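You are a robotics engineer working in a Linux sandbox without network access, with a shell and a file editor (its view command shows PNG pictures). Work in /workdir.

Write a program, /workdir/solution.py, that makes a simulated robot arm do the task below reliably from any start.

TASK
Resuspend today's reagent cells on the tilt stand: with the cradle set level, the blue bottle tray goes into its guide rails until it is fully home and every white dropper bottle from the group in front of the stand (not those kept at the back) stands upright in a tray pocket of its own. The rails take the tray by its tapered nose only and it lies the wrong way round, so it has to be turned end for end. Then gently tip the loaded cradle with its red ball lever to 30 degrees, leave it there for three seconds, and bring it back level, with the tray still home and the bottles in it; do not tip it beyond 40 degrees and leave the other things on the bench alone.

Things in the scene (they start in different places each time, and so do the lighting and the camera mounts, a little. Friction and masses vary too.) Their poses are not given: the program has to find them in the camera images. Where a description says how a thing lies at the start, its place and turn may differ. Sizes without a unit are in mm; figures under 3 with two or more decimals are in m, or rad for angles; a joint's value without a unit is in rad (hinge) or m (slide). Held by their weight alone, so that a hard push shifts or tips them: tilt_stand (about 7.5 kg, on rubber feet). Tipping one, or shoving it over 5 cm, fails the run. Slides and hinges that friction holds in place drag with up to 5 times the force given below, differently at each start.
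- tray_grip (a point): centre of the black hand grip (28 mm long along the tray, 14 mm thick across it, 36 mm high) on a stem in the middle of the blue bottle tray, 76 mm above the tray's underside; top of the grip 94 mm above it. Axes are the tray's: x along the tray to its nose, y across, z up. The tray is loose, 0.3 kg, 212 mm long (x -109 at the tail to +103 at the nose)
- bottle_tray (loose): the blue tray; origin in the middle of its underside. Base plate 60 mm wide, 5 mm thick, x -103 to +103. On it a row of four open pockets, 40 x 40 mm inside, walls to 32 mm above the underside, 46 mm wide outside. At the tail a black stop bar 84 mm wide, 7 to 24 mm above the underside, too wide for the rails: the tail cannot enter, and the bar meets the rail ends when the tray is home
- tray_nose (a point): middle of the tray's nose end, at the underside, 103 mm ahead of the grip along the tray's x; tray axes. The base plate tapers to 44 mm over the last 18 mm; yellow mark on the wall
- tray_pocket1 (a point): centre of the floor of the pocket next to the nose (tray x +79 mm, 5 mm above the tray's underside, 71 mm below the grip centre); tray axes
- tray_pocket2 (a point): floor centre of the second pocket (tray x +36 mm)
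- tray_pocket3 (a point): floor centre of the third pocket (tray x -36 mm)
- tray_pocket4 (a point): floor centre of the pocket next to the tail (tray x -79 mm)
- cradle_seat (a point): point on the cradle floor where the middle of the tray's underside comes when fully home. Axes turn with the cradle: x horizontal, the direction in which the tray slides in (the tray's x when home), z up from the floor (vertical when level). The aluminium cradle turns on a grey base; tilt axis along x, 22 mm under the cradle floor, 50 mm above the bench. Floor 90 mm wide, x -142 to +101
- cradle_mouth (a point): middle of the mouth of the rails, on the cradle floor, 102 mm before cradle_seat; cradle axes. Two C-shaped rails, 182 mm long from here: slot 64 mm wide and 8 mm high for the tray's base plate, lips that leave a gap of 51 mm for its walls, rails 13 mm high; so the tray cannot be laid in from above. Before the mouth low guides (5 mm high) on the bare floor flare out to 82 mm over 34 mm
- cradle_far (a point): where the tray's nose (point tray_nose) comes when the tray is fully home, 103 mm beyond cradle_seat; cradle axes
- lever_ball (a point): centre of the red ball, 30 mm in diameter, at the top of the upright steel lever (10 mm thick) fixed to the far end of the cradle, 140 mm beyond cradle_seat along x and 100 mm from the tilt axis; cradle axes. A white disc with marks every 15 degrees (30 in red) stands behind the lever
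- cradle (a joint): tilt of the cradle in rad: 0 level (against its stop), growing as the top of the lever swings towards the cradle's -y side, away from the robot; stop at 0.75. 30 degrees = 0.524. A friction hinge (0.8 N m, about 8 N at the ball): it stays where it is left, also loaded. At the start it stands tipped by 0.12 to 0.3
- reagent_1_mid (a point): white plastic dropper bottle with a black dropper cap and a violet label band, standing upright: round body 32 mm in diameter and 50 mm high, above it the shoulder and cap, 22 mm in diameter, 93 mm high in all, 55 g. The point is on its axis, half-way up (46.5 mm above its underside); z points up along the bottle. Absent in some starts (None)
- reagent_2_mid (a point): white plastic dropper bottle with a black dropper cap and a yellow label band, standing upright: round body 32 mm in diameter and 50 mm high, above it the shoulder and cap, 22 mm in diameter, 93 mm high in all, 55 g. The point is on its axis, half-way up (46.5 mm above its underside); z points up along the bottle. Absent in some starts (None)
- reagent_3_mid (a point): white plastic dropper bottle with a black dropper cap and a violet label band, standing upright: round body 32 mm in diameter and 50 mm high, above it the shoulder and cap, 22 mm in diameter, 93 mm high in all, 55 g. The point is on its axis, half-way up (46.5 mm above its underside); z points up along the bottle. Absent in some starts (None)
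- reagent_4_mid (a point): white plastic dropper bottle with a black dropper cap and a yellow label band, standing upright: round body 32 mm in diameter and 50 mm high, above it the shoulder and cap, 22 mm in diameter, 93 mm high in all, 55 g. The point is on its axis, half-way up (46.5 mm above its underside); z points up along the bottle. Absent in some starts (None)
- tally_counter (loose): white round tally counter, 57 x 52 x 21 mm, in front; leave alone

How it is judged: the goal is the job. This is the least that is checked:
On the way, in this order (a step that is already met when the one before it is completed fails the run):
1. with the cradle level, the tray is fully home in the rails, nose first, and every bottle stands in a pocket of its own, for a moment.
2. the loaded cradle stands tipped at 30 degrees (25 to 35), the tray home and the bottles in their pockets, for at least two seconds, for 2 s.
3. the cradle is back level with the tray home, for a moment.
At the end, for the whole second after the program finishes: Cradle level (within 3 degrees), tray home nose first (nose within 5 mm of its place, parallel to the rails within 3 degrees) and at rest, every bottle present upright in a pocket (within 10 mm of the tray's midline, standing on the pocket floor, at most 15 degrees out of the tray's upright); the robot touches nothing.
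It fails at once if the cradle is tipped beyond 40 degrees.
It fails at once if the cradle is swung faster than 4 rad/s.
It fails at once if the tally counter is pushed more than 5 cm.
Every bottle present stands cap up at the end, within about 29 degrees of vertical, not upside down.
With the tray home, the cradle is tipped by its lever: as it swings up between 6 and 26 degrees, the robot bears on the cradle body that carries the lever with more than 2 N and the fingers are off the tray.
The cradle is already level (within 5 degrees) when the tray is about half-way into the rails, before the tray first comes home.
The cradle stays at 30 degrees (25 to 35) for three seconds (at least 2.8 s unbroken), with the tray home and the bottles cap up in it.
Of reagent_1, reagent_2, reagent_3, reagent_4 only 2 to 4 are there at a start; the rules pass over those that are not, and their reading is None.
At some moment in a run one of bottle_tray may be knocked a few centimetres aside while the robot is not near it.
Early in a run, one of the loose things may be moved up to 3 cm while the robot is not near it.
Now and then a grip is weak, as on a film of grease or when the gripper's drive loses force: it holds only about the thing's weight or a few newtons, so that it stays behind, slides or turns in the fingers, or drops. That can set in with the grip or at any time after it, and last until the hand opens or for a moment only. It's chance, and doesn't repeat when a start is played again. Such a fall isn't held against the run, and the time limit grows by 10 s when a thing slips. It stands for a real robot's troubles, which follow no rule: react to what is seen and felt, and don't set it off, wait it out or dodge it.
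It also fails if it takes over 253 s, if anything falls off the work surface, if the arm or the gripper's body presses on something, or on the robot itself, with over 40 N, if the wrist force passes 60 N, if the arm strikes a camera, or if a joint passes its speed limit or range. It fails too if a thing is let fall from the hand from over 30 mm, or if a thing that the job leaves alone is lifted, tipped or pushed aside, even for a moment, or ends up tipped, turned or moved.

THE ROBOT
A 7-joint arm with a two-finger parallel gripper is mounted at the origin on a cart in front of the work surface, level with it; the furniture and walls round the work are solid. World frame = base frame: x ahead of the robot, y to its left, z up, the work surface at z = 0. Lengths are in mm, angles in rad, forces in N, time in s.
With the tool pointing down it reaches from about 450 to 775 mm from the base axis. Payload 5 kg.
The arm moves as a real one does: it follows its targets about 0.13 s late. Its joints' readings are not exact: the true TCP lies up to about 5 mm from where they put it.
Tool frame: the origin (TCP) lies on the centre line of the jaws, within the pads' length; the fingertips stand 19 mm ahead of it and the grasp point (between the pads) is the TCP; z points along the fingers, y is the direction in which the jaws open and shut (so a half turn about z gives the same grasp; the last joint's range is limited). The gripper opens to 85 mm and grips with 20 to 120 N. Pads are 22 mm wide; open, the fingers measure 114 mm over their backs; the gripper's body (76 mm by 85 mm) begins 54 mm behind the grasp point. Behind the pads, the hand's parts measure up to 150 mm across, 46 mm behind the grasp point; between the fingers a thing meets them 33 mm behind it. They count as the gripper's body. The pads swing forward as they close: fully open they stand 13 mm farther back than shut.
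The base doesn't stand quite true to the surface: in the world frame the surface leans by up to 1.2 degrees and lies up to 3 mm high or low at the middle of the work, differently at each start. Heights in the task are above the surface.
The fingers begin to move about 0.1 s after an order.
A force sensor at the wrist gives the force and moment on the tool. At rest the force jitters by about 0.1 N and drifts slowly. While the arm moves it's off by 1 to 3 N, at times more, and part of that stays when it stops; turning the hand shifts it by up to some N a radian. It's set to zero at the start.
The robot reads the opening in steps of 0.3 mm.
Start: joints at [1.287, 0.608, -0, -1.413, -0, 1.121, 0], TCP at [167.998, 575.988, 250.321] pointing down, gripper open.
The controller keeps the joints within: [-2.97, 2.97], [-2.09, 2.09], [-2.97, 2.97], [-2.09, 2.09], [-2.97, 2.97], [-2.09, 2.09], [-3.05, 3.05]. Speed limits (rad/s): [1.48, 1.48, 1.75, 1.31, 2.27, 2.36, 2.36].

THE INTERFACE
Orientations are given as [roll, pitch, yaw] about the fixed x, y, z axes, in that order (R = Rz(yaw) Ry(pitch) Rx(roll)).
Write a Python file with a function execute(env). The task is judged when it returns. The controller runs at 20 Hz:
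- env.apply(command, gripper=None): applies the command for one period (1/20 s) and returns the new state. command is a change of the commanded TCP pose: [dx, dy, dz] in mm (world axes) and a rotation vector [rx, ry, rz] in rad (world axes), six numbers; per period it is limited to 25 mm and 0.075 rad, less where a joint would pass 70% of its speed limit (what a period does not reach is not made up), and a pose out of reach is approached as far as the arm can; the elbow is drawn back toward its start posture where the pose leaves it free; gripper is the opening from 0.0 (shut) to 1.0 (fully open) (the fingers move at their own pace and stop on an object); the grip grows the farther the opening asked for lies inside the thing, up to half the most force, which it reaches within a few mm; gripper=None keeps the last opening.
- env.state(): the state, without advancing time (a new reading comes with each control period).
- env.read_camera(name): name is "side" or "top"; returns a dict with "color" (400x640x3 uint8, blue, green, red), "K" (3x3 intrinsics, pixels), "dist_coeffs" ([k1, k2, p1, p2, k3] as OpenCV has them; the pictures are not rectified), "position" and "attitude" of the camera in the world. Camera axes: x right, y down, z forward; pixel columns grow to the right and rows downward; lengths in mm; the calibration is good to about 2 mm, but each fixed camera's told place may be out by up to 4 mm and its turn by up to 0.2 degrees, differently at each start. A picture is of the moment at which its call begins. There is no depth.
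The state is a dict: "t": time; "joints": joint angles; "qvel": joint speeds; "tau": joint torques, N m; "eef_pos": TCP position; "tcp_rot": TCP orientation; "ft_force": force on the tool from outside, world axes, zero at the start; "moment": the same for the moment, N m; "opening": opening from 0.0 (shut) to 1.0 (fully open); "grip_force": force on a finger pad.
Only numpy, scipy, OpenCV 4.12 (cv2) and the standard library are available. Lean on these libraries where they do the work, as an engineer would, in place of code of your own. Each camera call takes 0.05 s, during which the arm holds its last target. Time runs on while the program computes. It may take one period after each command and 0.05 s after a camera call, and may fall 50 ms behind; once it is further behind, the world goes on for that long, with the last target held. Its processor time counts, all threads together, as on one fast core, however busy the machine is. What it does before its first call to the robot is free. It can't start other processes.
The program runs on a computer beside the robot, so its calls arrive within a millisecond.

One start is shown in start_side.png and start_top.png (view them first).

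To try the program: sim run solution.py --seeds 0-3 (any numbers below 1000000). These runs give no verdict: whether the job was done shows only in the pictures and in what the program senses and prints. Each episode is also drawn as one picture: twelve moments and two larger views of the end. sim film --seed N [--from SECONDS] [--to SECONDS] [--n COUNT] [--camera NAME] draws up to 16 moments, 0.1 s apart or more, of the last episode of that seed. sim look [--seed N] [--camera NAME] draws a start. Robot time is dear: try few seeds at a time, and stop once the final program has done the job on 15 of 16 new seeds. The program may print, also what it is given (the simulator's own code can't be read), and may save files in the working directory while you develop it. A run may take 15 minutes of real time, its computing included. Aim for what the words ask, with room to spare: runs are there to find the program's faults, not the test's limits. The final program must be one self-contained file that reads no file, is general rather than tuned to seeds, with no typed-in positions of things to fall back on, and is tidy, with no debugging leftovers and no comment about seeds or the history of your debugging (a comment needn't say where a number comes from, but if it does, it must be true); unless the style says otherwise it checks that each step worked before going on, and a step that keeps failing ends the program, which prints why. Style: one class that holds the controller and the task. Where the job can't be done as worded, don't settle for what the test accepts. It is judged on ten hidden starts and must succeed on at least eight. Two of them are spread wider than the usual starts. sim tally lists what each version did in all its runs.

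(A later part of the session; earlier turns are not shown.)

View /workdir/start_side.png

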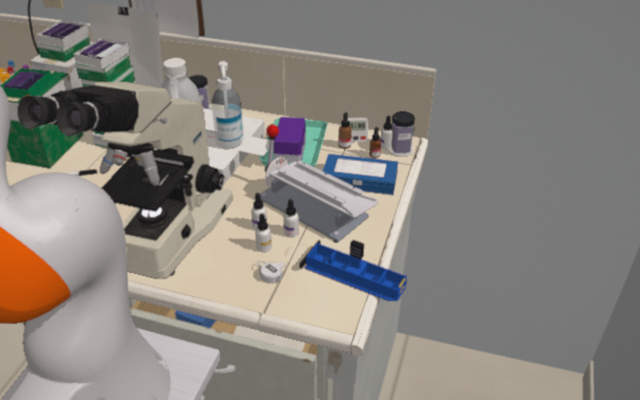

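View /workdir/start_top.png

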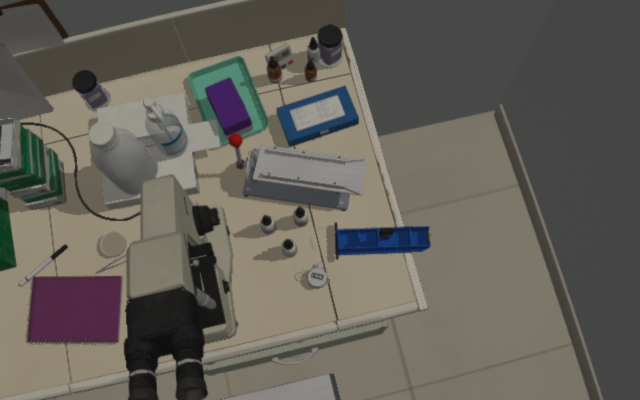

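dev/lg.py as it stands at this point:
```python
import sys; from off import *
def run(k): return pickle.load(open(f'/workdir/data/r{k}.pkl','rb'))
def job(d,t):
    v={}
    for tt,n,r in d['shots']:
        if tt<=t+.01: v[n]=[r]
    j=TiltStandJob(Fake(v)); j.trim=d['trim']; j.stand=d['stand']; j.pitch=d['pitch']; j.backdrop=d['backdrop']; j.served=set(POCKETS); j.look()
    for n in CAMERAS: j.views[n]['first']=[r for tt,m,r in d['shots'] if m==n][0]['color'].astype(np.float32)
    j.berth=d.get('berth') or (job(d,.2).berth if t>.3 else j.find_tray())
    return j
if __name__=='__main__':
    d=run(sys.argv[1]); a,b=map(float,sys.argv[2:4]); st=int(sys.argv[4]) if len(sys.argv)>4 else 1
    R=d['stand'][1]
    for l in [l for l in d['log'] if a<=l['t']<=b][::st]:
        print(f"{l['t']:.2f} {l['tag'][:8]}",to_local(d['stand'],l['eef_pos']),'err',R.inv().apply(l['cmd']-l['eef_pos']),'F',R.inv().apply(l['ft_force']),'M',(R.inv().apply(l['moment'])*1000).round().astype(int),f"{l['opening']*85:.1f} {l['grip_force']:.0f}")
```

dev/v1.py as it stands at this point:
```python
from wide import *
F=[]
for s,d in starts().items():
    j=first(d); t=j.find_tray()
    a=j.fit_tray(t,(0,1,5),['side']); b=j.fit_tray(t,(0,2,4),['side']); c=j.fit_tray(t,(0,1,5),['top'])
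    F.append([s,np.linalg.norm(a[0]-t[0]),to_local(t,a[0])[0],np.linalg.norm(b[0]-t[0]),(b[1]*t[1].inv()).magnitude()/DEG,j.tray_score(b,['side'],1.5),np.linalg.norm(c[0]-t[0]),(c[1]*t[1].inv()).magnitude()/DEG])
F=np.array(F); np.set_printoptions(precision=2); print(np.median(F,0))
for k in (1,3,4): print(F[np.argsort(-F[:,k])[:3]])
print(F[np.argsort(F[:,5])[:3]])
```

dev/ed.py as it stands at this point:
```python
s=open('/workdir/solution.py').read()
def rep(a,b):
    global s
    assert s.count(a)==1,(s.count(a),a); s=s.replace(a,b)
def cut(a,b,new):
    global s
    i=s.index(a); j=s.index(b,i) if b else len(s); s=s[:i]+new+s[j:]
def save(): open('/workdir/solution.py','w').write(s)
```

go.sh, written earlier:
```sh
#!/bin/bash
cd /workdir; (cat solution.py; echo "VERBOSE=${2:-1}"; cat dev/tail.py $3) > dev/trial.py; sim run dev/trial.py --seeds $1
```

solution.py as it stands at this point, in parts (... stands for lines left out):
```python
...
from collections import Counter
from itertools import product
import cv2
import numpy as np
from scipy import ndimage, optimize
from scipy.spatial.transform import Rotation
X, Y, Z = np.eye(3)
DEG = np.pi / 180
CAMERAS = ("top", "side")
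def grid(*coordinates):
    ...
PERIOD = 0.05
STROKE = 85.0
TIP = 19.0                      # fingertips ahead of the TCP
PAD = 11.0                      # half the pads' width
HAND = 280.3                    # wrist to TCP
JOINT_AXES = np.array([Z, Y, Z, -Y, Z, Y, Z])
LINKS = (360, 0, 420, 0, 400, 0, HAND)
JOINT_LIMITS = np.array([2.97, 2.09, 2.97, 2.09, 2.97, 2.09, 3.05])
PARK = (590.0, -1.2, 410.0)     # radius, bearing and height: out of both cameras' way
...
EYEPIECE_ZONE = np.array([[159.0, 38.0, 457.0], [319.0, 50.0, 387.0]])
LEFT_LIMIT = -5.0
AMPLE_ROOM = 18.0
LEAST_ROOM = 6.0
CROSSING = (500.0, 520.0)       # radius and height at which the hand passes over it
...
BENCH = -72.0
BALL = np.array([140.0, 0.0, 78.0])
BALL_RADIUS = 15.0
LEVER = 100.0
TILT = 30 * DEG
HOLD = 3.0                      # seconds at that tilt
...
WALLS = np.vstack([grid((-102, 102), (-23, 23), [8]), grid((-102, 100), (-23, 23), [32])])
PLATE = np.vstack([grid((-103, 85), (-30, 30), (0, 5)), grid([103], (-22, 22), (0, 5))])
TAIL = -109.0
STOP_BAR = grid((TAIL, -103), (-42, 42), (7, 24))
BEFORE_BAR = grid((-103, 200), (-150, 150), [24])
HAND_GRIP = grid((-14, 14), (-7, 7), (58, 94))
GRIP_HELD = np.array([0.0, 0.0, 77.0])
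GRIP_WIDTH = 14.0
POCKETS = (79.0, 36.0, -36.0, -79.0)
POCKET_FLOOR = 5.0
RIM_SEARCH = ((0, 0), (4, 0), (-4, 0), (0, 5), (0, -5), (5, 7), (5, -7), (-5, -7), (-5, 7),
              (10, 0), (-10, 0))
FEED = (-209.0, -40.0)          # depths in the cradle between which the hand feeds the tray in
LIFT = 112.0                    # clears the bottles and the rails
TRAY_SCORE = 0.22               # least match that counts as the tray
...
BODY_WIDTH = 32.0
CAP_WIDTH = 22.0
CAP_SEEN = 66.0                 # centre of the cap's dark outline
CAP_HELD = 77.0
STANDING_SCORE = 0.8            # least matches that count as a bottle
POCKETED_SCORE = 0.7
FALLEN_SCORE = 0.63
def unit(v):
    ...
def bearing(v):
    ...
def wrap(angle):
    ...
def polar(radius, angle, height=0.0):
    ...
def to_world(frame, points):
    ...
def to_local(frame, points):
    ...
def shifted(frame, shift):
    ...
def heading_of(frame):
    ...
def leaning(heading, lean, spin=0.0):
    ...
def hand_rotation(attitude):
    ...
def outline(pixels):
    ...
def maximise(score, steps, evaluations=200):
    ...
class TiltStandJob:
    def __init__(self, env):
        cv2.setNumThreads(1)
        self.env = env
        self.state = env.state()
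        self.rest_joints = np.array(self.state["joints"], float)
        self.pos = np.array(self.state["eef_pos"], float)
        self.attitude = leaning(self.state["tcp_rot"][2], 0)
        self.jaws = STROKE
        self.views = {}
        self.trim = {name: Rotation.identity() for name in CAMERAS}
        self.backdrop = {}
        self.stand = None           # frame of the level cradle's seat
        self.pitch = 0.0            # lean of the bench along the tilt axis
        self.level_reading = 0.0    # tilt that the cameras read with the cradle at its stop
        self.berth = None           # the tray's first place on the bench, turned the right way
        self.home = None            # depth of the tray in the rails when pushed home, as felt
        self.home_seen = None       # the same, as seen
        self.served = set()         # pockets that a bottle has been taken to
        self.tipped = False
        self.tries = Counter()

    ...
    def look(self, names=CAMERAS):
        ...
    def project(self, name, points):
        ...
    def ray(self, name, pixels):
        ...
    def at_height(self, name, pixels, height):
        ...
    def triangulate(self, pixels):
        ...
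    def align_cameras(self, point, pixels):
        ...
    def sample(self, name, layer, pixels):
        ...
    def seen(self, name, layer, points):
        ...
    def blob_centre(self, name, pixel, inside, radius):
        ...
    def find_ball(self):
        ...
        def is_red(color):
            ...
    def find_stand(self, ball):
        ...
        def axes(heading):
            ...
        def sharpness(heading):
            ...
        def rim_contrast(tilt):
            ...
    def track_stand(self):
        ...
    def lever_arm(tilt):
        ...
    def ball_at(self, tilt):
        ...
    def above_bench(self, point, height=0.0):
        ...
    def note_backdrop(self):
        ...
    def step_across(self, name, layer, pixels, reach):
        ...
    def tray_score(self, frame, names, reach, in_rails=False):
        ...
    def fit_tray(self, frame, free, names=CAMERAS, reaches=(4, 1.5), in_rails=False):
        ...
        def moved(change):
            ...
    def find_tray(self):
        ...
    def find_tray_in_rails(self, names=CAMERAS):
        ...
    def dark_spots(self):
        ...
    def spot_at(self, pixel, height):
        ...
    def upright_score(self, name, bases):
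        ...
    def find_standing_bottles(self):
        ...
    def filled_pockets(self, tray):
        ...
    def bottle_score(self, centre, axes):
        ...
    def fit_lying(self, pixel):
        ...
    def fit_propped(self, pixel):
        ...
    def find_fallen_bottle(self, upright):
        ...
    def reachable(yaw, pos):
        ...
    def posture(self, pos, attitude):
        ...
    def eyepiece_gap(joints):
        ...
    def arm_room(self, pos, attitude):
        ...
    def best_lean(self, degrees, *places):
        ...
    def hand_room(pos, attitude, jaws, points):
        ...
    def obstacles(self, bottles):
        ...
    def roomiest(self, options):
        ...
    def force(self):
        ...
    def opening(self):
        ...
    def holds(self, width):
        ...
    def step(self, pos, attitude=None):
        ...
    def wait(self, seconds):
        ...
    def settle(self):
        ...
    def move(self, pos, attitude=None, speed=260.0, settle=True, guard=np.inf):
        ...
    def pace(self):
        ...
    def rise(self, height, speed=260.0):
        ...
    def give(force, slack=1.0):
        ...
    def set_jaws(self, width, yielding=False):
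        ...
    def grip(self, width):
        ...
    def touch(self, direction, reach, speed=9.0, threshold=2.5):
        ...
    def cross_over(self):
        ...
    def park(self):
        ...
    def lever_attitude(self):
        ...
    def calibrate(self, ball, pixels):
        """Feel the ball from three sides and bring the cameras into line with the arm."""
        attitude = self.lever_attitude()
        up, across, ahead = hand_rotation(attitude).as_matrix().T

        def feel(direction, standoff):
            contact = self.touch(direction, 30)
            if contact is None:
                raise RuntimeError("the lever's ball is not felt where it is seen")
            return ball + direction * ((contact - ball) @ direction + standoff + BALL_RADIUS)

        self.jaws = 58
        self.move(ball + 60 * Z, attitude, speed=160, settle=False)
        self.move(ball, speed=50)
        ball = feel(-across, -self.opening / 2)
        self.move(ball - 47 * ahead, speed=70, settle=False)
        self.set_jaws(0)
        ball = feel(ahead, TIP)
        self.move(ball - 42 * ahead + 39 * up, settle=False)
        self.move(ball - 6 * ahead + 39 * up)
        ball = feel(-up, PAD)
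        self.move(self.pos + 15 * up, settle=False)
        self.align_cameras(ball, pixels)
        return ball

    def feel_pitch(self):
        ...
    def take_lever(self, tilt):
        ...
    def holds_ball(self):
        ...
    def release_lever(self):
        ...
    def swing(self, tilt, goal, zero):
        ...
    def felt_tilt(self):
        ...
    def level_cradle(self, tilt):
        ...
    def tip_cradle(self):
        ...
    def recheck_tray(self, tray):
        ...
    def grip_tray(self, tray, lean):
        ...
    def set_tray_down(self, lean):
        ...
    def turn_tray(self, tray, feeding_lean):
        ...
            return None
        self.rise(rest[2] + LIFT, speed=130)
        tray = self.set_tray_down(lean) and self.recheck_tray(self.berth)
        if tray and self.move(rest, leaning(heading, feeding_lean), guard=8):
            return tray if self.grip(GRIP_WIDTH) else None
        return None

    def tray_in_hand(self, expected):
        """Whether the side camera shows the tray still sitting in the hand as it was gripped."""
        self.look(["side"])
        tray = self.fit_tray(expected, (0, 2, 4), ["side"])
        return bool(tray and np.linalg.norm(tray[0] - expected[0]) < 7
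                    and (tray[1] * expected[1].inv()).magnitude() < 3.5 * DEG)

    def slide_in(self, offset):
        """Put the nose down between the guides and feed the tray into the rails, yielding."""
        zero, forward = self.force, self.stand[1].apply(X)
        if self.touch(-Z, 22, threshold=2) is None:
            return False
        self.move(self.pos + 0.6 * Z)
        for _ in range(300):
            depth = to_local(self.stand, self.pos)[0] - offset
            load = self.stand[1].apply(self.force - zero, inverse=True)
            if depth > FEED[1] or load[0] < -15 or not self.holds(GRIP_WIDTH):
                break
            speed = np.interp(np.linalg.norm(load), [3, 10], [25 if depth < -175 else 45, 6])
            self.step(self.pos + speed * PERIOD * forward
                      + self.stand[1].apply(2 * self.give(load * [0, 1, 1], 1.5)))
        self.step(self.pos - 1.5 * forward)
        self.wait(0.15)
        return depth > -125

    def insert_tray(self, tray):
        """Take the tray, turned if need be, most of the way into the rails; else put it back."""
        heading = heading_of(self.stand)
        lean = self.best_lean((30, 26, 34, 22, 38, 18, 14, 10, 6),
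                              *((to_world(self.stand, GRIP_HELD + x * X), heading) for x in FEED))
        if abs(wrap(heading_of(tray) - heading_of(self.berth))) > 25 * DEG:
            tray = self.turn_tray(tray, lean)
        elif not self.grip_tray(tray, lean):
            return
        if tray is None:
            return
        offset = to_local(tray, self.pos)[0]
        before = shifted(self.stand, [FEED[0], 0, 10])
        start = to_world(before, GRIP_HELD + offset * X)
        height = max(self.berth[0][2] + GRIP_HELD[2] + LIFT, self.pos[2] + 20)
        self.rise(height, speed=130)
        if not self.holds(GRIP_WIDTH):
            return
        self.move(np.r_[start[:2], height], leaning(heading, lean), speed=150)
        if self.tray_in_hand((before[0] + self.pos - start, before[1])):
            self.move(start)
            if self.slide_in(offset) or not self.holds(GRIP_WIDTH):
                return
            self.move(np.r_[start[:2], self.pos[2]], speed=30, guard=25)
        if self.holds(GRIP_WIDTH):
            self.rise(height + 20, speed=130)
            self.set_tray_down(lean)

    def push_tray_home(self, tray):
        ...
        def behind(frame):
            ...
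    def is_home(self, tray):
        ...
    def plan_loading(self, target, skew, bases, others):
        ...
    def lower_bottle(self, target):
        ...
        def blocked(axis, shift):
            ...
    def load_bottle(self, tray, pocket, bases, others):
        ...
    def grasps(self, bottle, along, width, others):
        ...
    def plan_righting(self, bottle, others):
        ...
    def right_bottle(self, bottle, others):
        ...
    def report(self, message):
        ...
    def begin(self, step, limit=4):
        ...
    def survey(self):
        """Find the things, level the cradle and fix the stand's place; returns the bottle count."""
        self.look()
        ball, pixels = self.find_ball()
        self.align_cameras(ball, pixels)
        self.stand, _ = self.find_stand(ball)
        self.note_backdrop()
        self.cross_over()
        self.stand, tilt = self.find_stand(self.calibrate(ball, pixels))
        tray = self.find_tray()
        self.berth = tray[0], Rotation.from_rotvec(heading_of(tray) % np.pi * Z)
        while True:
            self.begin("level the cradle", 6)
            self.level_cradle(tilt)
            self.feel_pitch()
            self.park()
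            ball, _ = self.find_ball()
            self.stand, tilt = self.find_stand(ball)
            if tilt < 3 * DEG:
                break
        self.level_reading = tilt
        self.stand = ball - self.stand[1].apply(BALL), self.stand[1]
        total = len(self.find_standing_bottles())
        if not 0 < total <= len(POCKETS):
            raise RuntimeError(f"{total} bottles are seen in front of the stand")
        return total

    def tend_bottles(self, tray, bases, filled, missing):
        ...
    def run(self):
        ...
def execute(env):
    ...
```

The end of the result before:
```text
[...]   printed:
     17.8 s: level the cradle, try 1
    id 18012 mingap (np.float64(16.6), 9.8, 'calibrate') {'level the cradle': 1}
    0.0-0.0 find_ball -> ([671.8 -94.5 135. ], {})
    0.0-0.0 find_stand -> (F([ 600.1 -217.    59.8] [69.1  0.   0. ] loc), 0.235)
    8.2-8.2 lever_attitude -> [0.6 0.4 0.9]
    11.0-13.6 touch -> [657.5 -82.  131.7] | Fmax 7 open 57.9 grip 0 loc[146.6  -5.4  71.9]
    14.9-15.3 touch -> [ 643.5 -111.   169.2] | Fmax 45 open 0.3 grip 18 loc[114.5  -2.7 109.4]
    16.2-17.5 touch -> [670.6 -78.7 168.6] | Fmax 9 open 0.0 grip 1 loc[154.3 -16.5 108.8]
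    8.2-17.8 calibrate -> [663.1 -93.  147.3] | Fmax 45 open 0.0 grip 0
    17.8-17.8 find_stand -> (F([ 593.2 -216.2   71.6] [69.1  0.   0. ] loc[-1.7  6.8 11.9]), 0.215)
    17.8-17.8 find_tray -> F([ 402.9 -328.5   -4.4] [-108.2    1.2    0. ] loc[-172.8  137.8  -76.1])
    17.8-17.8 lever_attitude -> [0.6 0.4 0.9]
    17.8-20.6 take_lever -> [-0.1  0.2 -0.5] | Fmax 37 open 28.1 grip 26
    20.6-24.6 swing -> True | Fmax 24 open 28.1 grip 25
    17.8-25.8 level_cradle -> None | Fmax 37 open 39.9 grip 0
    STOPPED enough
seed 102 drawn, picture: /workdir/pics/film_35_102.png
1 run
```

```bash
cd /workdir/dev && python3 lg.py 18012 13.6 15.5 2; python3 lg.py 18012 19 20.7 1; for f in ../data/r*.txt; do echo $f $(grep -m1 find_ball $f | cut -d'>' -f2) $(grep -m1 ' calibrate' $f | cut -d'>' -f2) $(grep -m1 take_lever $f | cut -d'|' -f2); done
```

```text
13.60 calibrat [148.1 -12.5  60.1] err [-0.4  0.1  0.5] F [ 0.6 -0.7 -0.4] M [265 626 -74] 57.9 0
13.70 calibrat [147.5 -12.4  61. ] err [-3.1  0.3  3.6] F [ 0.5  0.3 -0.5] M [395 631  24] 57.9 0
13.80 calibrat [144.6 -12.   64.3] err [-5.7  0.5  6.7] F [ 0.4  0.1 -0.8] M [391 645  15] 57.9 0
13.90 calibrat [139.7 -11.5  70.1] err [-7.4  0.8  8.7] F [-0.4 -0.   0.3] M [387 643   8] 57.9 0
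14.00 calibrat [133.5 -10.9  77.5] err [-7.7  1.   9.1] F [ 0.2 -0.4 -0.5] M [389 636   0] 57.9 0
14.10 calibrat [127.1 -10.1  85. ] err [-6.7  1.   8. ] F [ 0.6 -0.9  0.2] M [379 633  -4] 57.9 0
14.20 calibrat [121.7  -9.4  91.5] err [-4.5  0.8  5.4] F [-0.3  0.3  0.5] M [371 643  -3] 57.9 0
14.30 calibrat [118.2  -9.   95.6] err [-1.5  0.3  1.8] F [-0.4  0.1  0. ] M [371 642   2] 57.9 0
14.40 calibrat [117.   -8.7  97. ] err [-0.3  0.1  0.4] F [ 0.1 -0.1 -0.3] M [382 633  -2] 52.0 0
14.50 calibrat [116.8  -8.7  97.3] err [-0.1  0.   0.1] F [ 0.2 -0.3 -0.1] M [385 637  -4] 37.2 0
14.60 calibrat [116.7  -8.6  97.4] err [0. 0. 0.] F [-0.  -3.  -0.2] M [-227  764 -554] 22.5 2
14.70 calibrat [116.2  -9.1  97.7] err [ 0.6  0.5 -0.3] F [-13.1   6.3  16.2] M [ 153  623 -200] 12.7 44
14.80 calibrat [116.   -9.2  97.8] err [ 0.7  0.6 -0.4] F [-13.1   6.1  16.7] M [  93  608 -225] 12.4 43
14.90 calibrat [116.   -9.2  97.8] err [ 0.7  0.6 -0.4] F [-13.3   6.3  16.6] M [  99  594 -225] 12.1 42
15.00 touch [116.1  -9.3  97.7] err [ 1.2  0.3 -1. ] F [-14.1   5.9  18.3] M [ -81  542 -341] 12.1 43
15.10 touch [116.3  -9.7  97.5] err [-0.3  0.4  0.4] F [-15.7   5.3  21.8] M [-481  334 -573] 12.1 46
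15.20 touch [115.8  -9.8  97.8] err [ 0.2  0.5 -0. ] F [-27.    5.8  35.6] M [-1853   436 -1620] 10.6 39
15.30 touch [114.1 -11.1  98.6] err [ 1.9  1.7 -0.8] F [-26.2   3.7  27.7] M [-1274  1300 -1619] 0.3 18
15.40 calibrat [114.4 -11.   99. ] err [6.2 1.1 4.5] F [-29.7   2.6  14.2] M [ -375  3399 -1954] 0.3 14
15.50 calibrat [118.8 -10.5 103.2] err [11.6 -0.4 12.2] F [-10.6   3.5   0.2] M [ 689 2031 -451] 0.0 3
19.00 take_lev [135.6 -18.4 144.9] err [-0.   0.  -4.1] F [0.  0.  0.6] M [381 628   1] 42.0 0
19.05 take_lev [135.6 -18.4 143.3] err [-0.   0.  -4.8] F [ 0.3 -0.2  0.6] M [377 631   5] 42.0 0
19.10 take_lev [135.6 -18.4 141.3] err [ 0.   0.  -5.5] F [ 0.2 -0.4  0.4] M [386 622   8] 42.0 0
19.15 take_lev [135.6 -18.4 139.1] err [ 0.   0.  -6.1] F [-0.1 -0.3  0.1] M [378 634   7] 42.0 0
19.20 take_lev [135.6 -18.4 136.6] err [ 0.   0.  -6.6] F [ 0.1 -0.7  0. ] M [382 633   4] 42.0 0
19.25 take_lev [135.6 -18.4 133.9] err [ 0.  0. -7.] F [-0.2  0.   0.1] M [383 632  11] 42.0 0
19.30 take_lev [135.6 -18.4 131. ] err [ 0.   0.  -7.3] F [-0.   0.2  0.2] M [376 634   7] 42.0 0
19.35 take_lev [135.6 -18.4 128. ] err [ 0.   0.  -7.6] F [-0.2 -0.2 -0.4] M [382 628  -7] 42.0 0
19.40 take_lev [135.6 -18.4 124.8] err [ 0.   0.  -7.8] F [-0.1  0.1  0.1] M [375 640  13] 42.0 0
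19.45 take_lev [135.6 -18.4 121.6] err [ 0.   0.  -7.9] F [ 0.6 -0.1  0.3] M [390 642   8] 42.0 0
19.50 take_lev [135.6 -18.4 118.3] err [ 0.  0. -8.] F [ 0.7 -0.2  0.3] M [380 642   9] 42.0 0
19.55 take_lev [135.6 -18.4 114.9] err [ 0.   0.  -7.9] F [ 0.4 -0.1  0.1] M [395 647  13] 42.0 0
19.60 take_lev [135.6 -18.4 111.6] err [ 0.   0.  -7.8] F [ 0.8 -0.3  0.5] M [395 644   8] 42.0 0
19.65 take_lev [135.6 -18.4 108.3] err [ 0.   0.  -7.6] F [ 0.3 -0.2  0.3] M [380 642   0] 42.0 0
19.70 take_lev [135.6 -18.3 105.1] err [ 0.   0.  -7.4] F [0.1 0.4 0.3] M [389 646   6] 42.0 0
19.75 take_lev [135.6 -18.3 101.9] err [ 0.  0. -7.] F [ 0.4  0.5 -0.3] M [401 644  12] 42.0 0
19.80 take_lev [135.6 -18.3  98.9] err [ 0.   0.  -6.6] F [-0.2  0.3 -0.3] M [395 641   8] 42.0 0
19.85 take_lev [135.6 -18.3  96.1] err [ 0.   0.  -6.1] F [ 0.3 -0.6 -0.1] M [397 634  16] 42.0 0
19.90 take_lev [135.6 -18.3  93.5] err [ 0.   0.  -5.5] F [ 0.1 -0.5 -0.2] M [393 649   7] 42.0 0
19.95 take_lev [135.6 -18.3  91.1] err [ 0.  -0.  -4.9] F [-0.  -0.2  0.1] M [391 655  16] 42.0 0
20.00 take_lev [135.6 -18.3  89. ] err [ 0.  -0.  -4.2] F [ 0.4 -0.4 -0.4] M [393 645   2] 42.0 0
20.05 take_lev [135.6 -18.3  87.2] err [ 0.  -0.  -3.4] F [-0.  -0.4 -0.5] M [395 648  11] 42.0 0
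20.10 take_lev [135.6 -18.3  85.7] err [ 0.  -0.  -2.5] F [ 0.2 -0.3 -0.2] M [400 645   2] 42.0 0
20.15 take_lev [135.6 -18.3  84.5] err [ 0.  -0.  -1.5] F [-0.1  0.1 -0.5] M [397 652   0] 42.0 0
20.20 take_lev [135.6 -18.3  83.8] err [ 0.  -0.  -0.8] F [ 0.1  0.1 -0.5] M [387 650   5] 42.0 0
20.25 take_lev [135.6 -18.3  83.4] err [ 0.  -0.  -0.3] F [ 0.2  0.1 -0.2] M [396 643  13] 42.0 0
20.30 take_lev [135.6 -18.3  83.2] err [ 0.  -0.  -0.2] F [ 0.2  0.1 -0.1] M [389 645   5] 42.0 0
20.35 take_lev [135.5 -18.6  83.2] err [ 0.2  0.2 -0.1] F [ -7.1 -13.4  10.2] M [-2559   644 -2130] 36.4 8
20.40 take_lev [134.4 -20.3  83.9] err [ 1.2  1.8 -0.9] F [-15.9 -21.7  25.4] M [-4890   238 -3620] 29.3 14
20.45 take_lev [134.  -20.8  84.3] err [ 1.4  2.  -1.2] F [-12.  -15.   19.1] M [-3605   395 -2737] 28.1 26
20.50 take_lev [134.  -20.8  84.3] err [ 1.3  1.8 -1.1] F [-11.9 -13.5  19. ] M [-3381   369 -2578] 28.1 27
20.55 take_lev [134.  -20.9  84.3] err [ 1.3  1.7 -1.1] F [-12.  -12.   19.3] M [-3140   337 -2389] 28.1 27
20.60 take_lev [134.  -21.   84.3] err [ 1.2  1.6 -1. ] F [-12.  -10.2  19.6] M [-2900   333 -2204] 28.1 26
20.65 swing [134.  -21.1  84.3] err [ 1.1  1.9 -0.7] F [-11.9  -9.1  19.2] M [-2693   342 -2053] 28.1 26
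20.70 swing [134.  -21.1  84.3] err [ 1.   2.1 -0.5] F [-10.2 -10.1  16.6] M [-2666   445 -2068] 28.1 26
../data/r18012.txt ([671.8 -94.5 135. ], {}) [663.1 -93. 147.3] | Fmax 45 open 0.0 grip 0 Fmax 37 open 28.1 grip 26
../data/r21214.txt ([689.9 -77. 148.1], {}) [693.1 -77. 149.9] | Fmax 11 open 0.0 grip 0 Fmax 13 open 28.1 grip 25
../data/r31997.txt ([ 627. -119.9 149.1], {}) [ 634.4 -116.4 151.2] | Fmax 14 open 0.0 grip 0 Fmax 14 open 28.1 grip 25
../data/r3329.txt ([675. -99.4 150.7], {}) [674.3 -99.8 154.5] | Fmax 16 open 0.0 grip 0 Fmax 14 open 28.1 grip 25
../data/r36806.txt ([647.5 -65.2 144. ], {}) [648.7 -63.5 149. ] | Fmax 9 open 0.0 grip 0 Fmax 12 open 28.1 grip 25
../data/r4759.txt ([ 639.9 -106.1 136.6], {}) [ 634.7 -108.8 147.4] | Fmax 13 open 0.0 grip 0 Fmax 13 open 28.1 grip 25
../data/r86864.txt ([626.2 -83.6 151. ], {}) [627.7 -79. 153.5] | Fmax 11 open 0.0 grip 0 Fmax 13 open 28.1 grip 25
../data/r90311.txt ([ 612.2 -119.2 153.5], {}) [ 617.8 -116.2 152. ] | Fmax 12 open 0.0 grip 0 Fmax 13 open 28.1 grip 25
../data/r93859.txt ([669.4 -96.8 155.4], {}) [669.2 -98. 154.2] | Fmax 13 open 0.0 grip 0 Fmax 14 open 28.1 grip 25
../data/r97135.txt ([650.2 -85.9 142.2], {}) [652. -81.3 148.7] | Fmax 12 open 0.0 grip 0 Fmax 13 open 28.1 grip 25
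```

```bash
cd /workdir/dev && cat > v1.py <<'E'
from lg import *
import re,glob
for f in sorted(glob.glob('../data/r*.txt')):
    d=run(f[9:-4]); m=re.search(r'calibrate -> \[(.*?)\]',open(f).read()); b=np.array(m[1].split(),float)
    j=TiltStandJob(Fake({n:[r] for t,n,r in d['shots'][:2]})); j.look(); p,px=j.find_ball()
    T,Sd=[j.at_height(n,px[n],150) for n in CAMERAS]
    print(f[9:-4],p-b,j.triangulate(px)[1].round(1),'top',T-b,'side',Sd-b,'mix',.7*T+.3*Sd-b)
E
python3 v1.py
```

```text
18012 [  8.7  -1.5 -12.3] 3.2 top [ 1.3 -1.2  2.7] side [-12.1 -11.5   2.7] mix [-2.8 -4.3  2.7]
21214 [-3.2 -0.  -1.8] 4.7 top [-2.9 -2.3  0.1] side [-7.4  0.9  0.1] mix [-4.2 -1.3  0.1]
31997 [-7.4 -3.5 -2.1] 1.1 top [-8.  -3.1 -1.2] side [-8.3 -4.4 -1.2] mix [-8.1 -3.5 -1.2]
3329 [ 0.7  0.4 -3.8] 3.9 top [ 2.  -1.2 -4.5] side [ 0.5  2.4 -4.5] mix [ 1.6 -0.2 -4.5]
36806 [-1.2 -1.7 -5. ] 7.8 top [-5.6  1.3  1. ] side [-7.4 -8.3  1. ] mix [-6.2 -1.6  1. ]
4759 [  5.2   2.7 -10.8] 9.3 top [ 1.9 -1.9  2.6] side [-16.9  -1.1   2.6] mix [-3.7 -1.6  2.6]
86864 [-1.5 -4.6 -2.5] 0.7 top [-0.9 -4.8 -3.5] side [-0.2 -3.7 -3.5] mix [-0.7 -4.5 -3.5]
90311 [-5.6 -3.   1.5] 1.1 top [-3.8 -3.3 -2. ] side [-0.9 -0.6 -2. ] mix [-3.  -2.5 -2. ]
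93859 [0.2 1.2 1.2] 6.0 top [ 4.2 -1.1 -4.2] side [ 6.4  6.8 -4.2] mix [ 4.8  1.3 -4.2]
97135 [-1.8 -4.6 -6.5] 6.8 top [-3.6 -8.   1.3] side [-15.7  -6.4   1.3] mix [-7.2 -7.5  1.3]
```

```bash
cd /workdir/dev && python3 - <<'E'
from ed import *
rep('''        ball, pixels = self.find_ball()
        self.align_cameras(ball, pixels)
''','''        _, pixels = self.find_ball()
        ball = self.at_height("top", pixels["top"], BALL[2] - BENCH)
        self.align_cameras(ball, pixels)
''')
rep("contact = self.touch(direction, 30)","contact = self.touch(direction, 38)")
rep("self.jaws = 58","self.jaws = 64")
rep("ball - 47 * ahead","ball - 52 * ahead")
rep("ball - 42 * ahead + 39 * up","ball - 44 * ahead + 44 * up")
rep("ball - 6 * ahead + 39 * up","ball - 6 * ahead + 44 * up")
cut('    def tray_in_hand(','    def slide_in(','''    def tray_in_hand(self, expected):
        """Whether the side camera shows the tray still sitting in the hand as it was gripped.

        Glare can bias the fit, so each alarm makes the next check a little more lenient.
        """
        self.look(["side"])
        tray = self.fit_tray(expected, (0, 2, 4), ["side"])
        if tray and max(np.linalg.norm(tray[0] - expected[0]),
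                        -TAIL * (tray[1] * expected[1].inv()).magnitude()) < self.slip_allowed:
            return True
        self.slip_allowed += 1.5
        return False

''')
rep('''        self.home = None            # depth''','''        self.slip_allowed = 7.0     # how far the tray may seem to have moved in the hand
        self.home = None            # depth''')
rep('''            self.move(start)
            if self.slide_in(offset) or not self.holds(GRIP_WIDTH):
''','''            if (self.move(start, guard=8) and self.slide_in(offset)) or not self.holds(GRIP_WIDTH):
''')
save()
E
awk 'length>100{print FNR}' ../solution.py
python3 - <<'E'
from lg import *
for k,ts in ((3329,(83,124,139,162,181)),(4759,(83,115,131)),(21214,(99,)),(10,(84,)),(1,(79,89,109))):
    d=run(k)
    for t in ts:
        j=job(d,t+.7); tr=j.find_tray_in_rails(); t0=time.time()
        print(k,t,j.find_fallen_bottle(j.find_standing_bottles()+[to_world(tr,[x,0,5]) for x in j.filled_pockets(tr)]),round(time.time()-t0,2))
for k in (93859,31997,86864,90311):
    d=run(k); o=[]
    for t,n,r in d['shots']:
        if n=='top' and t>65:
            j=job(d,t+.1); tr=j.find_tray_in_rails()
            o.append(j.find_fallen_bottle(j.find_standing_bottles()+[to_world(tr,[x,0,5]) for x in j.filled_pockets(tr)]))
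    print(k,o)
E
./go.sh 354,347 1
```

```text
3329 83 (array([ 423.6, -253.8,   19.6]), array([0.8, 0.6, 0. ])) 1.47
3329 124 (array([ 420.1, -255.6,   19.6]), array([0.8, 0.6, 0. ])) 1.57
3329 139 (array([ 420.1, -253.5,   19.6]), array([0.8, 0.6, 0. ])) 1.13
3329 162 (array([ 431.7, -309.9,   17.1]), array([-0.8,  0.6,  0. ])) 1.4
3329 181 (array([ 418.1, -263.1,   16.1]), array([-0.4, -0.9,  0. ])) 1.43
4759 83 (array([ 434.7, -165.9,   16.4]), array([ 1. , -0.1,  0. ])) 1.87
4759 115 (array([ 436.8, -162. ,   16.4]), array([ 1. , -0.1,  0. ])) 1.24
4759 131 (array([ 376.2, -280. ,   17.5]), array([ 0.3, -1. ,  0. ])) 1.1
21214 99 (array([ 745.8, -332.5,   41.6]), array([-1. ,  0.2,  0.1])) 0.71
10 84 (array([ 615.7, -208.5,  104.8]), array([-0.5, -0.8,  0.3])) 0.78
1 79 (array([ 615.9, -129. ,   87.2]), array([-0. ,  0.5,  0.9])) 0.81
1 89 (array([ 591.6, -172.1,  129.7]), array([0.8, 0.6, 0.1])) 0.94
1 109 (array([ 592.6, -173.2,  125.7]), array([0.8, 0.6, 0.1])) 1.0
93859 [(array([ 630.3, -209.9,  123.5]), array([-0.6, -0.2,  0.7])), (array([ 629.3, -210.8,  124.9]), array([-0.6, -0.2,  0.8])), (array([ 534.3, -182.6,  155.6]), array([0.9, 0.4, 0.2])), (array([ 527.8, -180.9,  176.6]), array([ 0.9,  0.3, -0. ])), (array([ 535.4, -182.2,  154.4]), array([0.9, 0.4, 0.2])), (array([ 539.2, -181.3,  171.9]), array([ 0.9,  0.3, -0. ]))]
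31997 [(array([ 648.2, -115.8,   -3.2]), array([-0.4,  0. ,  0.9])), (array([ 648.4, -115.1,   -5.2]), array([-0.4,  0. ,  0.9])), None, (array([ 648.2, -115.6,   -3.3]), array([-0.4,  0. ,  0.9])), (array([ 607.4, -317.1,    7.9]), array([-0.7, -0.2,  0.7])), (array([ 660.9, -174.9,   -7. ]), array([-0.8,  0. ,  0.7]))]
86864 [None, None, None, (array([ 629.9, -132.8,   23.1]), array([-0.7, -0.6,  0.4])), (array([ 617.6, -234.4,    4.8]), array([-0.8, -0.2,  0.6])), (array([ 590.2, -266.4,    3.9]), array([-0.6, -0.3,  0.7])), None]
90311 [(array([ 505.1, -201.6,  114.5]), array([-0.3, -0.9,  0.4])), (array([ 505.1, -202.7,  113.8]), array([-0.3, -0.9,  0.4])), (array([ 505.2, -202.7,  113.7]), array([-0.3, -0.9,  0.4])), (array([ 505.4, -200.9,  112.9]), array([-0.3, -0.9,  0.4])), (array([ 505. , -202.2,  112.9]), array([-0.3, -0.9,  0.4])), (array([ 456.5, -357.9,  159.9]), array([0.9, 0.4, 0.1]))]
seed 354: ran (128.42 s, 1.12 s of it while the program computed)
  peaks (forces smoothed over 0.04 s; joint_speed as a share of its limit): {'wrist_N': 23.05, 'joint_speed': 0.7}
  printed:
     20.9 s: level the cradle, try 1
     35.0 s: put the tray into the rails, try 1
     63.1 s: push the tray home, try 1
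     72.9 s: load bottle 1, try 1
     88.0 s: load bottle 2, try 1
    103.3 s: tip the cradle, try 1
    114.7 s: hold at 30.5 degrees
    id 86745 mingap (np.float64(13.8), 38.8, 'grip_tray') {'level the cradle': 1, 'put the tray into the rails': 1, 'push the tray home': 1, 'load bottle 1': 1, 'load bottle 2': 1, 'tip the cradle': 1}
    0.0-0.0 find_ball -> ([639.8 -74.8 145.9], {})
    0.0-0.0 find_stand -> (F([ 586.2 -207.6   74.2] [76.7  0.   0. ] loc), 0.210)
    8.2-8.2 lever_attitude -> [0.6 0.5 0.9]
    10.8-12.8 touch -> [628.2 -67.3 147.6] | Fmax 6 open 64.1 grip 1 loc[146.2  -8.6  73.4]
    14.3-17.8 touch -> [628.3 -88.2 168.6] | Fmax 9 open -0.0 grip 0 loc[125.8 -13.5  94.4]
    18.7-20.6 touch -> [655.2 -56.8 167.4] | Fmax 8 open 0.0 grip 0 loc[162.6 -32.5  93.3]
    8.2-20.9 calibrate -> [647.9 -71.2 146.2] | Fmax 9 open 0.0 grip 0
    20.9-20.9 find_stand -> (F([ 594.8 -202.5   70.5] [76.6  0.   0. ] loc[ 7.  -7.3 -3.7]), 0.215)
    20.9-20.9 find_tray -> F([ 416.3 -332.2   -3.2] [-119.6   -0.5   -0. ] loc[-167.5  143.8  -73.7])
    20.9-20.9 lever_attitude -> [0.6 0.5 0.9]
    20.9-23.6 take_lever -> [ 0.1  0.  -1.2] | Fmax 13 open 28.1 grip 25
    23.6-27.4 swing -> True | Fmax 24 open 28.1 grip 25
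    20.9-28.6 level_cradle -> None | Fmax 24 open 39.9 grip 0
    31.0-32.3 touch -> [ 566.4 -322.2   94. ] | Fmax 9 open -0.0 grip 0 loc[-123.1   -0.    23.5]
    28.6-32.3 feel_pitch -> None | Fmax 9 open -0.0 grip 0
    35.0-35.0 find_ball -> ([625.6 -66.2 149.3], {})
    35.0-35.0 find_stand -> (F([ 594.  -203.1   72.1] [76.8  0.4  0. ] loc[-0.8  0.7  1.6]), -0.005)
    35.0-35.0 find_standing_bottles -> ([455.8 -82.3  -3.8], [ 464.4 -144.3   -3. ])
    35.0-35.0 find_ball -> ([625.6 -66.2 149.3], {})
    35.0-35.0 find_tray_in_rails -> None
    35.0-35.0 find_standing_bottles -> ([455.8 -82.3  -3.8], [ 464.4 -144.3   -3. ])
    35.0-35.0 find_tray -> F([ 424.3 -349.    -3. ] [-119.5   -0.5    0. ] loc[-180.3  131.5  -76.3])
    35.0-41.8 grip_tray -> True | Fmax 4 open 13.3 grip 58
    46.0-46.0 tray_in_hand -> True
    47.3-48.4 touch -> [ 416.2 -332.3   74.6] | Fmax 17 open 13.3 grip 58 loc[-166.3  143.1    1.5]
    42.7-48.8 set_tray_down -> True | Fmax 17 open 34.0 grip 0
    35.0-50.4 turn_tray -> F([ 415.9 -328.    -3.2] [60.  0.  0.] loc[-161.8  144.3  -76.4]) | Fmax 17 open 13.3 grip 61
    52.9-52.9 tray_in_hand -> True
    53.5-55.3 touch -> [ 545.  -409.4  147.6] | Fmax 5 open 13.3 grip 61 loc[-212.5    0.1   74.2]
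    53.5-60.0 slide_in -> True | Fmax 5 open 13.3 grip 61
    35.0-60.0 insert_tray -> None | Fmax 17 open 13.3 grip 61
    63.1-63.1 find_ball -> ([625.5 -66.2 149.3], {})
    63.1-63.1 find_tray_in_rails -> F([ 582.5 -244.3   72.7] [77.2  0.4  0. ] loc[-42.8   1.3   0.3])
    63.1-63.1 filled_pockets -> ()
    63.1-63.1 find_standing_bottles -> ([455.9 -82.3  -3.8], [ 464.3 -144.3   -3. ])
    65.0-65.0 find_tray_in_rails -> F([ 584.  -243.6   71.1] [76.8  0.4  0. ] loc[-41.7   0.   -1.3])
    66.6-68.6 touch -> None | Fmax 2 open 0.0 grip 0
    68.6-70.0 touch -> [ 565.  -324.4  101.4] | Fmax 12 open 0.0 grip 0 loc[-124.9    0.    28.5]
    63.1-70.2 push_tray_home -> None | Fmax 12 open 0.0 grip 0
    72.9-72.9 find_ball -> ([625.5 -66.2 149.3], {})
    72.9-72.9 find_tray_in_rails -> F([ 592.7 -202.    72.3] [76.6  0.4 -0. ] loc[0.8 1.  0.1])
    72.9-72.9 filled_pockets -> ()
    72.9-72.9 find_standing_bottles -> ([455.9 -82.3  -3.8], [ 464.3 -144.2   -3. ])
    72.9-72.9 plan_loading -> ([ 464.3 -144.2   -3. ], [0.3 0.5 1.1], [0.1 0.6 1.3])
    79.4-79.4 find_tray_in_rails -> F([ 593.8 -201.8   71.8] [76.8  0.4  0. ] loc[ 1.2  0.  -0.3])
    80.5-84.0 touch -> None | Fmax 2 open 20.7 grip 59
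    84.0-84.9 touch -> [ 584.5 -236.3  153.6] | Fmax 10 open 20.7 grip 59 loc[-35.    1.2  81.3]
    80.5-84.9 lower_bottle -> True | Fmax 10 open 20.7 grip 59
    72.9-84.9 load_bottle -> None | Fmax 10 open 20.7 grip 59
    88.0-88.0 find_ball -> ([625.5 -66.2 149.3], {})
    88.0-88.0 find_tray_in_rails -> F([ 592.6 -202.1   72.3] [76.7  0.4 -0. ] loc[0.7 1.1 0.2])
    88.0-88.0 filled_pockets -> (-36.000)
    88.0-88.0 find_standing_bottles -> ([455.9 -82.2  -3.8])
    88.0-88.0 plan_loading -> ([455.9 -82.2  -3.8], [0.2 0.6 1.3], [0.1 0.6 1.3])
    95.0-95.0 find_tray_in_rails -> F([ 593.8 -201.9   71.7] [76.8  0.4  0. ] loc[ 1.1  0.  -0.4])
    96.0-99.5 touch -> None | Fmax 2 open 20.7 grip 59
    99.5-100.4 touch -> [ 574.5 -278.2  154.2] | Fmax 7 open 20.7 grip 59 loc[-78.1   1.3  81.5]
    96.0-100.4 lower_bottle -> True | Fmax 7 open 20.7 grip 59
    88.0-100.4 load_bottle -> None | Fmax 7 open 20.7 grip 59
    103.3-103.3 find_ball -> ([625.5 -66.2 149.3], {})
    103.3-103.3 find_tray_in_rails -> F([ 592.7 -202.1   72.4] [76.6  0.4 -0. ] loc[0.7 1.  0.3])
    103.3-103.3 filled_pockets -> (-79.000, -36.000)
    103.3-103.3 find_standing_bottles -> ()
    103.3-103.3 lever_attitude -> [0.6 0.5 0.9]
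    103.3-109.9 take_lever -> [ 0.4 -0.1 -0.8] | Fmax 10 open 28.1 grip 25
    109.9-114.7 swing -> True | Fmax 17 open 28.1 grip 26
    114.7-114.7 felt_tilt -> 0.532
    114.7-114.7 felt_tilt -> 0.532
    114.7-114.7 felt_tilt -> 0.532
    117.7-117.7 felt_tilt -> 0.532
    117.7-122.9 swing -> True | Fmax 24 open 28.1 grip 25
    103.3-124.1 tip_cradle -> None | Fmax 24 open 39.9 grip 0
    126.8-126.8 find_ball -> ([625.3 -66.1 149.2], {})
    126.8-126.8 find_tray_in_rails -> F([ 593.3 -202.8   73.3] [76.6  0.4 -0. ] loc[0.2 0.2 1.2])
    126.8-126.8 filled_pockets -> (-79.000, -36.000)
    126.8-126.8 find_standing_bottles -> ()
    END OK
seed 347: ran (155.92 s, 1.12 s of it while the program computed)
  peaks (forces smoothed over 0.04 s; joint_speed as a share of its limit): {'wrist_N': 23.04, 'joint_speed': 0.7}
  printed:
     19.8 s: level the cradle, try 1
     33.6 s: put the tray into the rails, try 1
     61.6 s: push the tray home, try 1
     71.2 s: load bottle 1, try 1
     86.7 s: load bottle 2, try 1
    100.9 s: load bottle 3, try 1
    116.2 s: load bottle 4, try 1
    131.2 s: tip the cradle, try 1
    142.3 s: hold at 30.5 degrees
    id 93987 mingap (np.float64(14.4), 37.3, 'grip_tray') {'level the cradle': 1, 'put the tray into the rails': 1, 'push the tray home': 1, 'load bottle 1': 1, 'load bottle 2': 1, 'load bottle 3': 1, 'load bottle 4': 1, 'tip the cradle': 1}
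    0.0-0.0 find_ball -> ([ 648.7 -114.7  161.3], {})
    0.0-0.0 find_stand -> (F([ 583.1 -234.1   73.6] [67.9  0.   0. ] loc), 0.180)
    8.2-8.2 lever_attitude -> [0.6 0.4 0.9]
    10.7-12.5 touch -> [ 643.1 -102.6  147.8] | Fmax 5 open 64.1 grip 0 loc[144.5  -6.2  74.2]
    14.0-16.7 touch -> [ 638.6 -126.2  173.8] | Fmax 13 open -0.0 grip 1 loc[120.9 -10.8 100.2]
    17.6-19.5 touch -> [667.1 -95.8 173. ] | Fmax 9 open 0.0 grip 1 loc[159.8 -25.8  99.4]
    8.2-19.8 calibrate -> [ 659.2 -109.8  151.7] | Fmax 13 open 0.0 grip 0
    19.8-19.8 find_stand -> (F([ 589.8 -232.7   75.3] [67.9  0.   0. ] loc[ 3.8 -5.7  1.7]), 0.180)
    19.8-19.8 find_tray -> F([ 413.8 -310.    -0.8] [-121.7    0.2   -0. ] loc[-137.9  133.9  -76.2])
    19.8-19.8 lever_attitude -> [0.6 0.4 0.9]
    19.8-22.5 take_lever -> [ 0.2 -0.   0.2] | Fmax 11 open 28.1 grip 25
    22.5-26.1 swing -> True | Fmax 23 open 28.1 grip 25
    19.8-27.3 level_cradle -> None | Fmax 23 open 39.9 grip 0
    29.4-31.1 touch -> [ 543.5 -346.7   95.3] | Fmax 11 open -0.0 grip 1 loc[-123.    -0.    19.9]
    27.3-31.1 feel_pitch -> None | Fmax 11 open -0.0 grip 1
    33.6-33.6 find_ball -> ([ 641.  -102.6  153.6], {})
    33.6-33.6 find_stand -> (F([ 591.  -232.7   74.6] [68.2 -0.4  0. ] loc[ 0.4 -1.1 -0.7]), -0.020)
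    33.6-33.6 find_standing_bottles -> ([ 507.3 -140.2    1. ], [ 412.4 -127.9   -0.9], [497.  -58.1   0.8], [ 380.8 -254.1   -1.5])
    33.6-33.6 find_ball -> ([ 641.  -102.6  153.6], {})
    33.6-33.6 find_tray_in_rails -> None
    33.6-33.6 find_standing_bottles -> ([ 507.3 -140.2    1. ], [ 412.4 -127.9   -0.9], [497.  -58.1   0.8], [ 380.8 -254.1   -1.5])
    33.6-33.6 find_tray -> F([ 413.7 -310.    -0.8] [-121.6    0.2   -0. ] loc[-138.2  133.8  -74.3])
    33.6-40.7 grip_tray -> True | Fmax 5 open 13.3 grip 59
    44.9-44.9 tray_in_hand -> True
    46.2-47.3 touch -> [ 413.7 -309.9   76.8] | Fmax 5 open 13.3 grip 46 loc[-137.6  133.8    3.2]
    41.6-47.7 set_tray_down -> True | Fmax 5 open 34.0 grip 0
    33.6-49.3 turn_tray -> F([ 414.  -306.9   -0.8] [57.9  0.   0. ] loc[-135.3  134.6  -74.4]) | Fmax 5 open 13.3 grip 61
    51.8-51.8 tray_in_hand -> True
    52.4-53.9 touch -> [ 510.1 -429.1  149.3] | Fmax 5 open 13.3 grip 61 loc[-211.8    0.    76.3]
    52.4-58.6 slide_in -> True | Fmax 5 open 13.3 grip 61
    33.6-58.6 insert_tray -> None | Fmax 5 open 13.3 grip 61
    61.6-61.6 find_ball -> ([ 641.  -102.6  153.6], {})
    61.6-61.6 find_tray_in_rails -> F([ 571.8 -271.7   76.2] [67.7 -0.4  0. ] loc[-43.3   1.3   1.9])
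    61.6-61.6 filled_pockets -> ()
    61.6-61.6 find_standing_bottles -> ([ 507.3 -140.2    1. ], [ 412.4 -128.    -0.9], [497.1 -58.1   0.8], [ 380.6 -253.9   -1.5])
    63.4-63.4 find_tray_in_rails -> F([ 573.  -272.1   74.7] [68.2 -0.4  0. ] loc[-43.2  -0.    0.4])
    65.0-67.0 touch -> None | Fmax 1 open 0.0 grip 0
    67.0-68.5 touch -> [ 542.6 -348.1  102.3] | Fmax 13 open 0.0 grip 0 loc[-124.9   -0.1   28.6]
    61.6-68.7 push_tray_home -> None | Fmax 13 open 0.0 grip 0
    71.2-71.2 find_ball -> ([ 640.9 -102.6  153.7], {})
    71.2-71.2 find_tray_in_rails -> F([ 587.8 -231.9   75.9] [68.  -0.4  0. ] loc[-0.4  1.2  1.3])
    71.2-71.2 filled_pockets -> ()
    71.2-71.2 find_standing_bottles -> ([ 507.3 -140.2    1. ], [ 412.4 -128.    -0.9], [497.1 -58.1   0.8], [ 380.5 -253.9   -1.5])
    71.2-71.2 plan_loading -> ([ 380.5 -253.9   -1.5], [0.4 0.4 0.8], [0.4 0.5 0.9])
    77.8-77.8 find_tray_in_rails -> F([ 588.9 -232.5   74.9] [68.2 -0.4  0. ] loc[-0.5 -0.   0.3])
    78.8-82.3 touch -> None | Fmax 1 open 21.6 grip 24
    82.3-83.4 touch -> [ 618.  -157.1  155.2] | Fmax 3 open 21.6 grip 24 loc[80.9  1.  80.1]
    78.8-83.4 lower_bottle -> True | Fmax 3 open 21.6 grip 24
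    71.2-83.4 load_bottle -> None | Fmax 3 open 21.6 grip 24
    86.7-86.7 find_ball -> ([ 641.  -102.6  153.5], {})
    86.7-86.7 find_tray_in_rails -> F([ 587.7 -231.7   76.3] [68.  -0.4  0. ] loc[-0.2  1.5  1.7])
    86.7-86.7 filled_pockets -> (79.000)
    86.7-86.7 find_standing_bottles -> ([ 507.3 -140.1    1. ], [ 412.4 -128.    -0.9], [497.  -58.1   0.8])
    86.7-86.7 plan_loading -> ([ 507.3 -140.1    1. ], [0.2 0.5 1.2], [0.2 0.6 1.2])
    92.7-92.7 find_tray_in_rails -> F([ 589.3 -231.4   74.6] [68.2 -0.4  0. ] loc[ 0.6 -0.   0. ])
    93.7-97.2 touch -> None | Fmax 1 open 20.7 grip 59
    97.2-97.7 touch -> [ 601.7 -196.8  159.3] | Fmax 14 open 20.7 grip 59 loc[38.   1.4 84.4]
    93.7-97.7 lower_bottle -> True | Fmax 14 open 20.7 grip 59
    86.7-97.7 load_bottle -> None | Fmax 14 open 20.7 grip 59
    100.9-100.9 find_ball -> ([ 641.  -102.6  153.5], {})
    100.9-100.9 find_tray_in_rails -> F([ 587.7 -231.7   76.1] [67.8 -0.4  0. ] loc[-0.2  1.4  1.6])
    100.9-100.9 filled_pockets -> (36.000, 79.000)
    100.9-100.9 find_standing_bottles -> ([ 412.4 -128.    -0.9], [497.  -58.1   0.8])
    100.9-100.9 plan_loading -> ([497.  -58.1   0.8], [0.2 0.6 1.3], [0.2 0.6 1.2])
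    107.8-107.8 find_tray_in_rails -> F([ 588.8 -232.7   75. ] [68.2 -0.4  0. ] loc[-0.7 -0.   0.4])
    108.8-112.3 touch -> None | Fmax 1 open 20.7 grip 59
    112.3-113.2 touch -> [ 574.8 -263.6  156. ] | Fmax 14 open 20.7 grip 59 loc[-34.1   1.5  81.6]
    108.8-113.2 lower_bottle -> True | Fmax 14 open 20.7 grip 59
    100.9-113.2 load_bottle -> None | Fmax 14 open 20.7 grip 59
    116.2-116.2 find_ball -> ([ 641.  -102.6  153.5], {})
    116.2-116.2 find_tray_in_rails -> F([ 587.5 -231.3   77. ] [68.  -0.4  0. ] loc[0.1 1.7 2.4])
    116.2-116.2 filled_pockets -> (-36.000, 36.000, 79.000)
    116.2-116.2 find_standing_bottles -> ([ 412.4 -128.    -0.9])
    116.2-116.2 plan_loading -> ([ 412.4 -128.    -0.9], [0.2 0.6 1.3], [0.2 0.6 1.2])
    122.9-122.9 find_tray_in_rails -> F([ 588.9 -232.5   75.1] [68.2 -0.4  0. ] loc[-0.5  0.   0.5])
    123.9-127.4 touch -> None | Fmax 1 open 20.7 grip 59
    127.4-128.4 touch -> [ 558.8 -303.6  155.2] | Fmax 11 open 20.7 grip 59 loc[-77.1   1.5  81.2]
    123.9-128.4 lower_bottle -> True | Fmax 11 open 20.7 grip 59
    116.2-128.4 load_bottle -> None | Fmax 11 open 20.7 grip 59
    131.2-131.2 find_ball -> ([ 641.  -102.6  153.6], {})
    131.2-131.2 find_tray_in_rails -> F([ 587.5 -231.4   76.9] [68.  -0.4  0. ] loc[0.  1.7 2.3])
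    131.2-131.2 filled_pockets -> (-79.000, -36.000, 36.000, 79.000)
    131.2-131.2 find_standing_bottles -> ()
    131.2-131.2 lever_attitude -> [0.6 0.4 0.9]
    131.2-137.6 take_lever -> [ 0.1  0.2 -0. ] | Fmax 16 open 28.1 grip 25
    137.6-142.3 swing -> True | Fmax 20 open 28.1 grip 27
    142.3-142.3 felt_tilt -> 0.532
    142.3-142.3 felt_tilt -> 0.532
    142.3-142.3 felt_tilt -> 0.532
    145.3-145.3 felt_tilt -> 0.532
    145.3-150.5 swing -> True | Fmax 22 open 28.1 grip 24
    131.2-151.7 tip_cradle -> None | Fmax 22 open 39.9 grip 0
    154.3-154.3 find_ball -> ([ 641.  -102.5  153.5], {})
    154.3-154.3 find_tray_in_rails -> F([ 587.6 -232.5   76.9] [68.5 -0.4 -0. ] loc[-1.   1.2  2.3])
    154.3-154.3 filled_pockets -> (-79.000, -36.000, 36.000, 79.000)
    154.3-154.3 find_standing_bottles -> ()
    END OK
seed 347 drawn, picture: /workdir/pics/film_37_347.png
seed 354 drawn, picture: /workdir/pics/film_37_354.png
2 run
```

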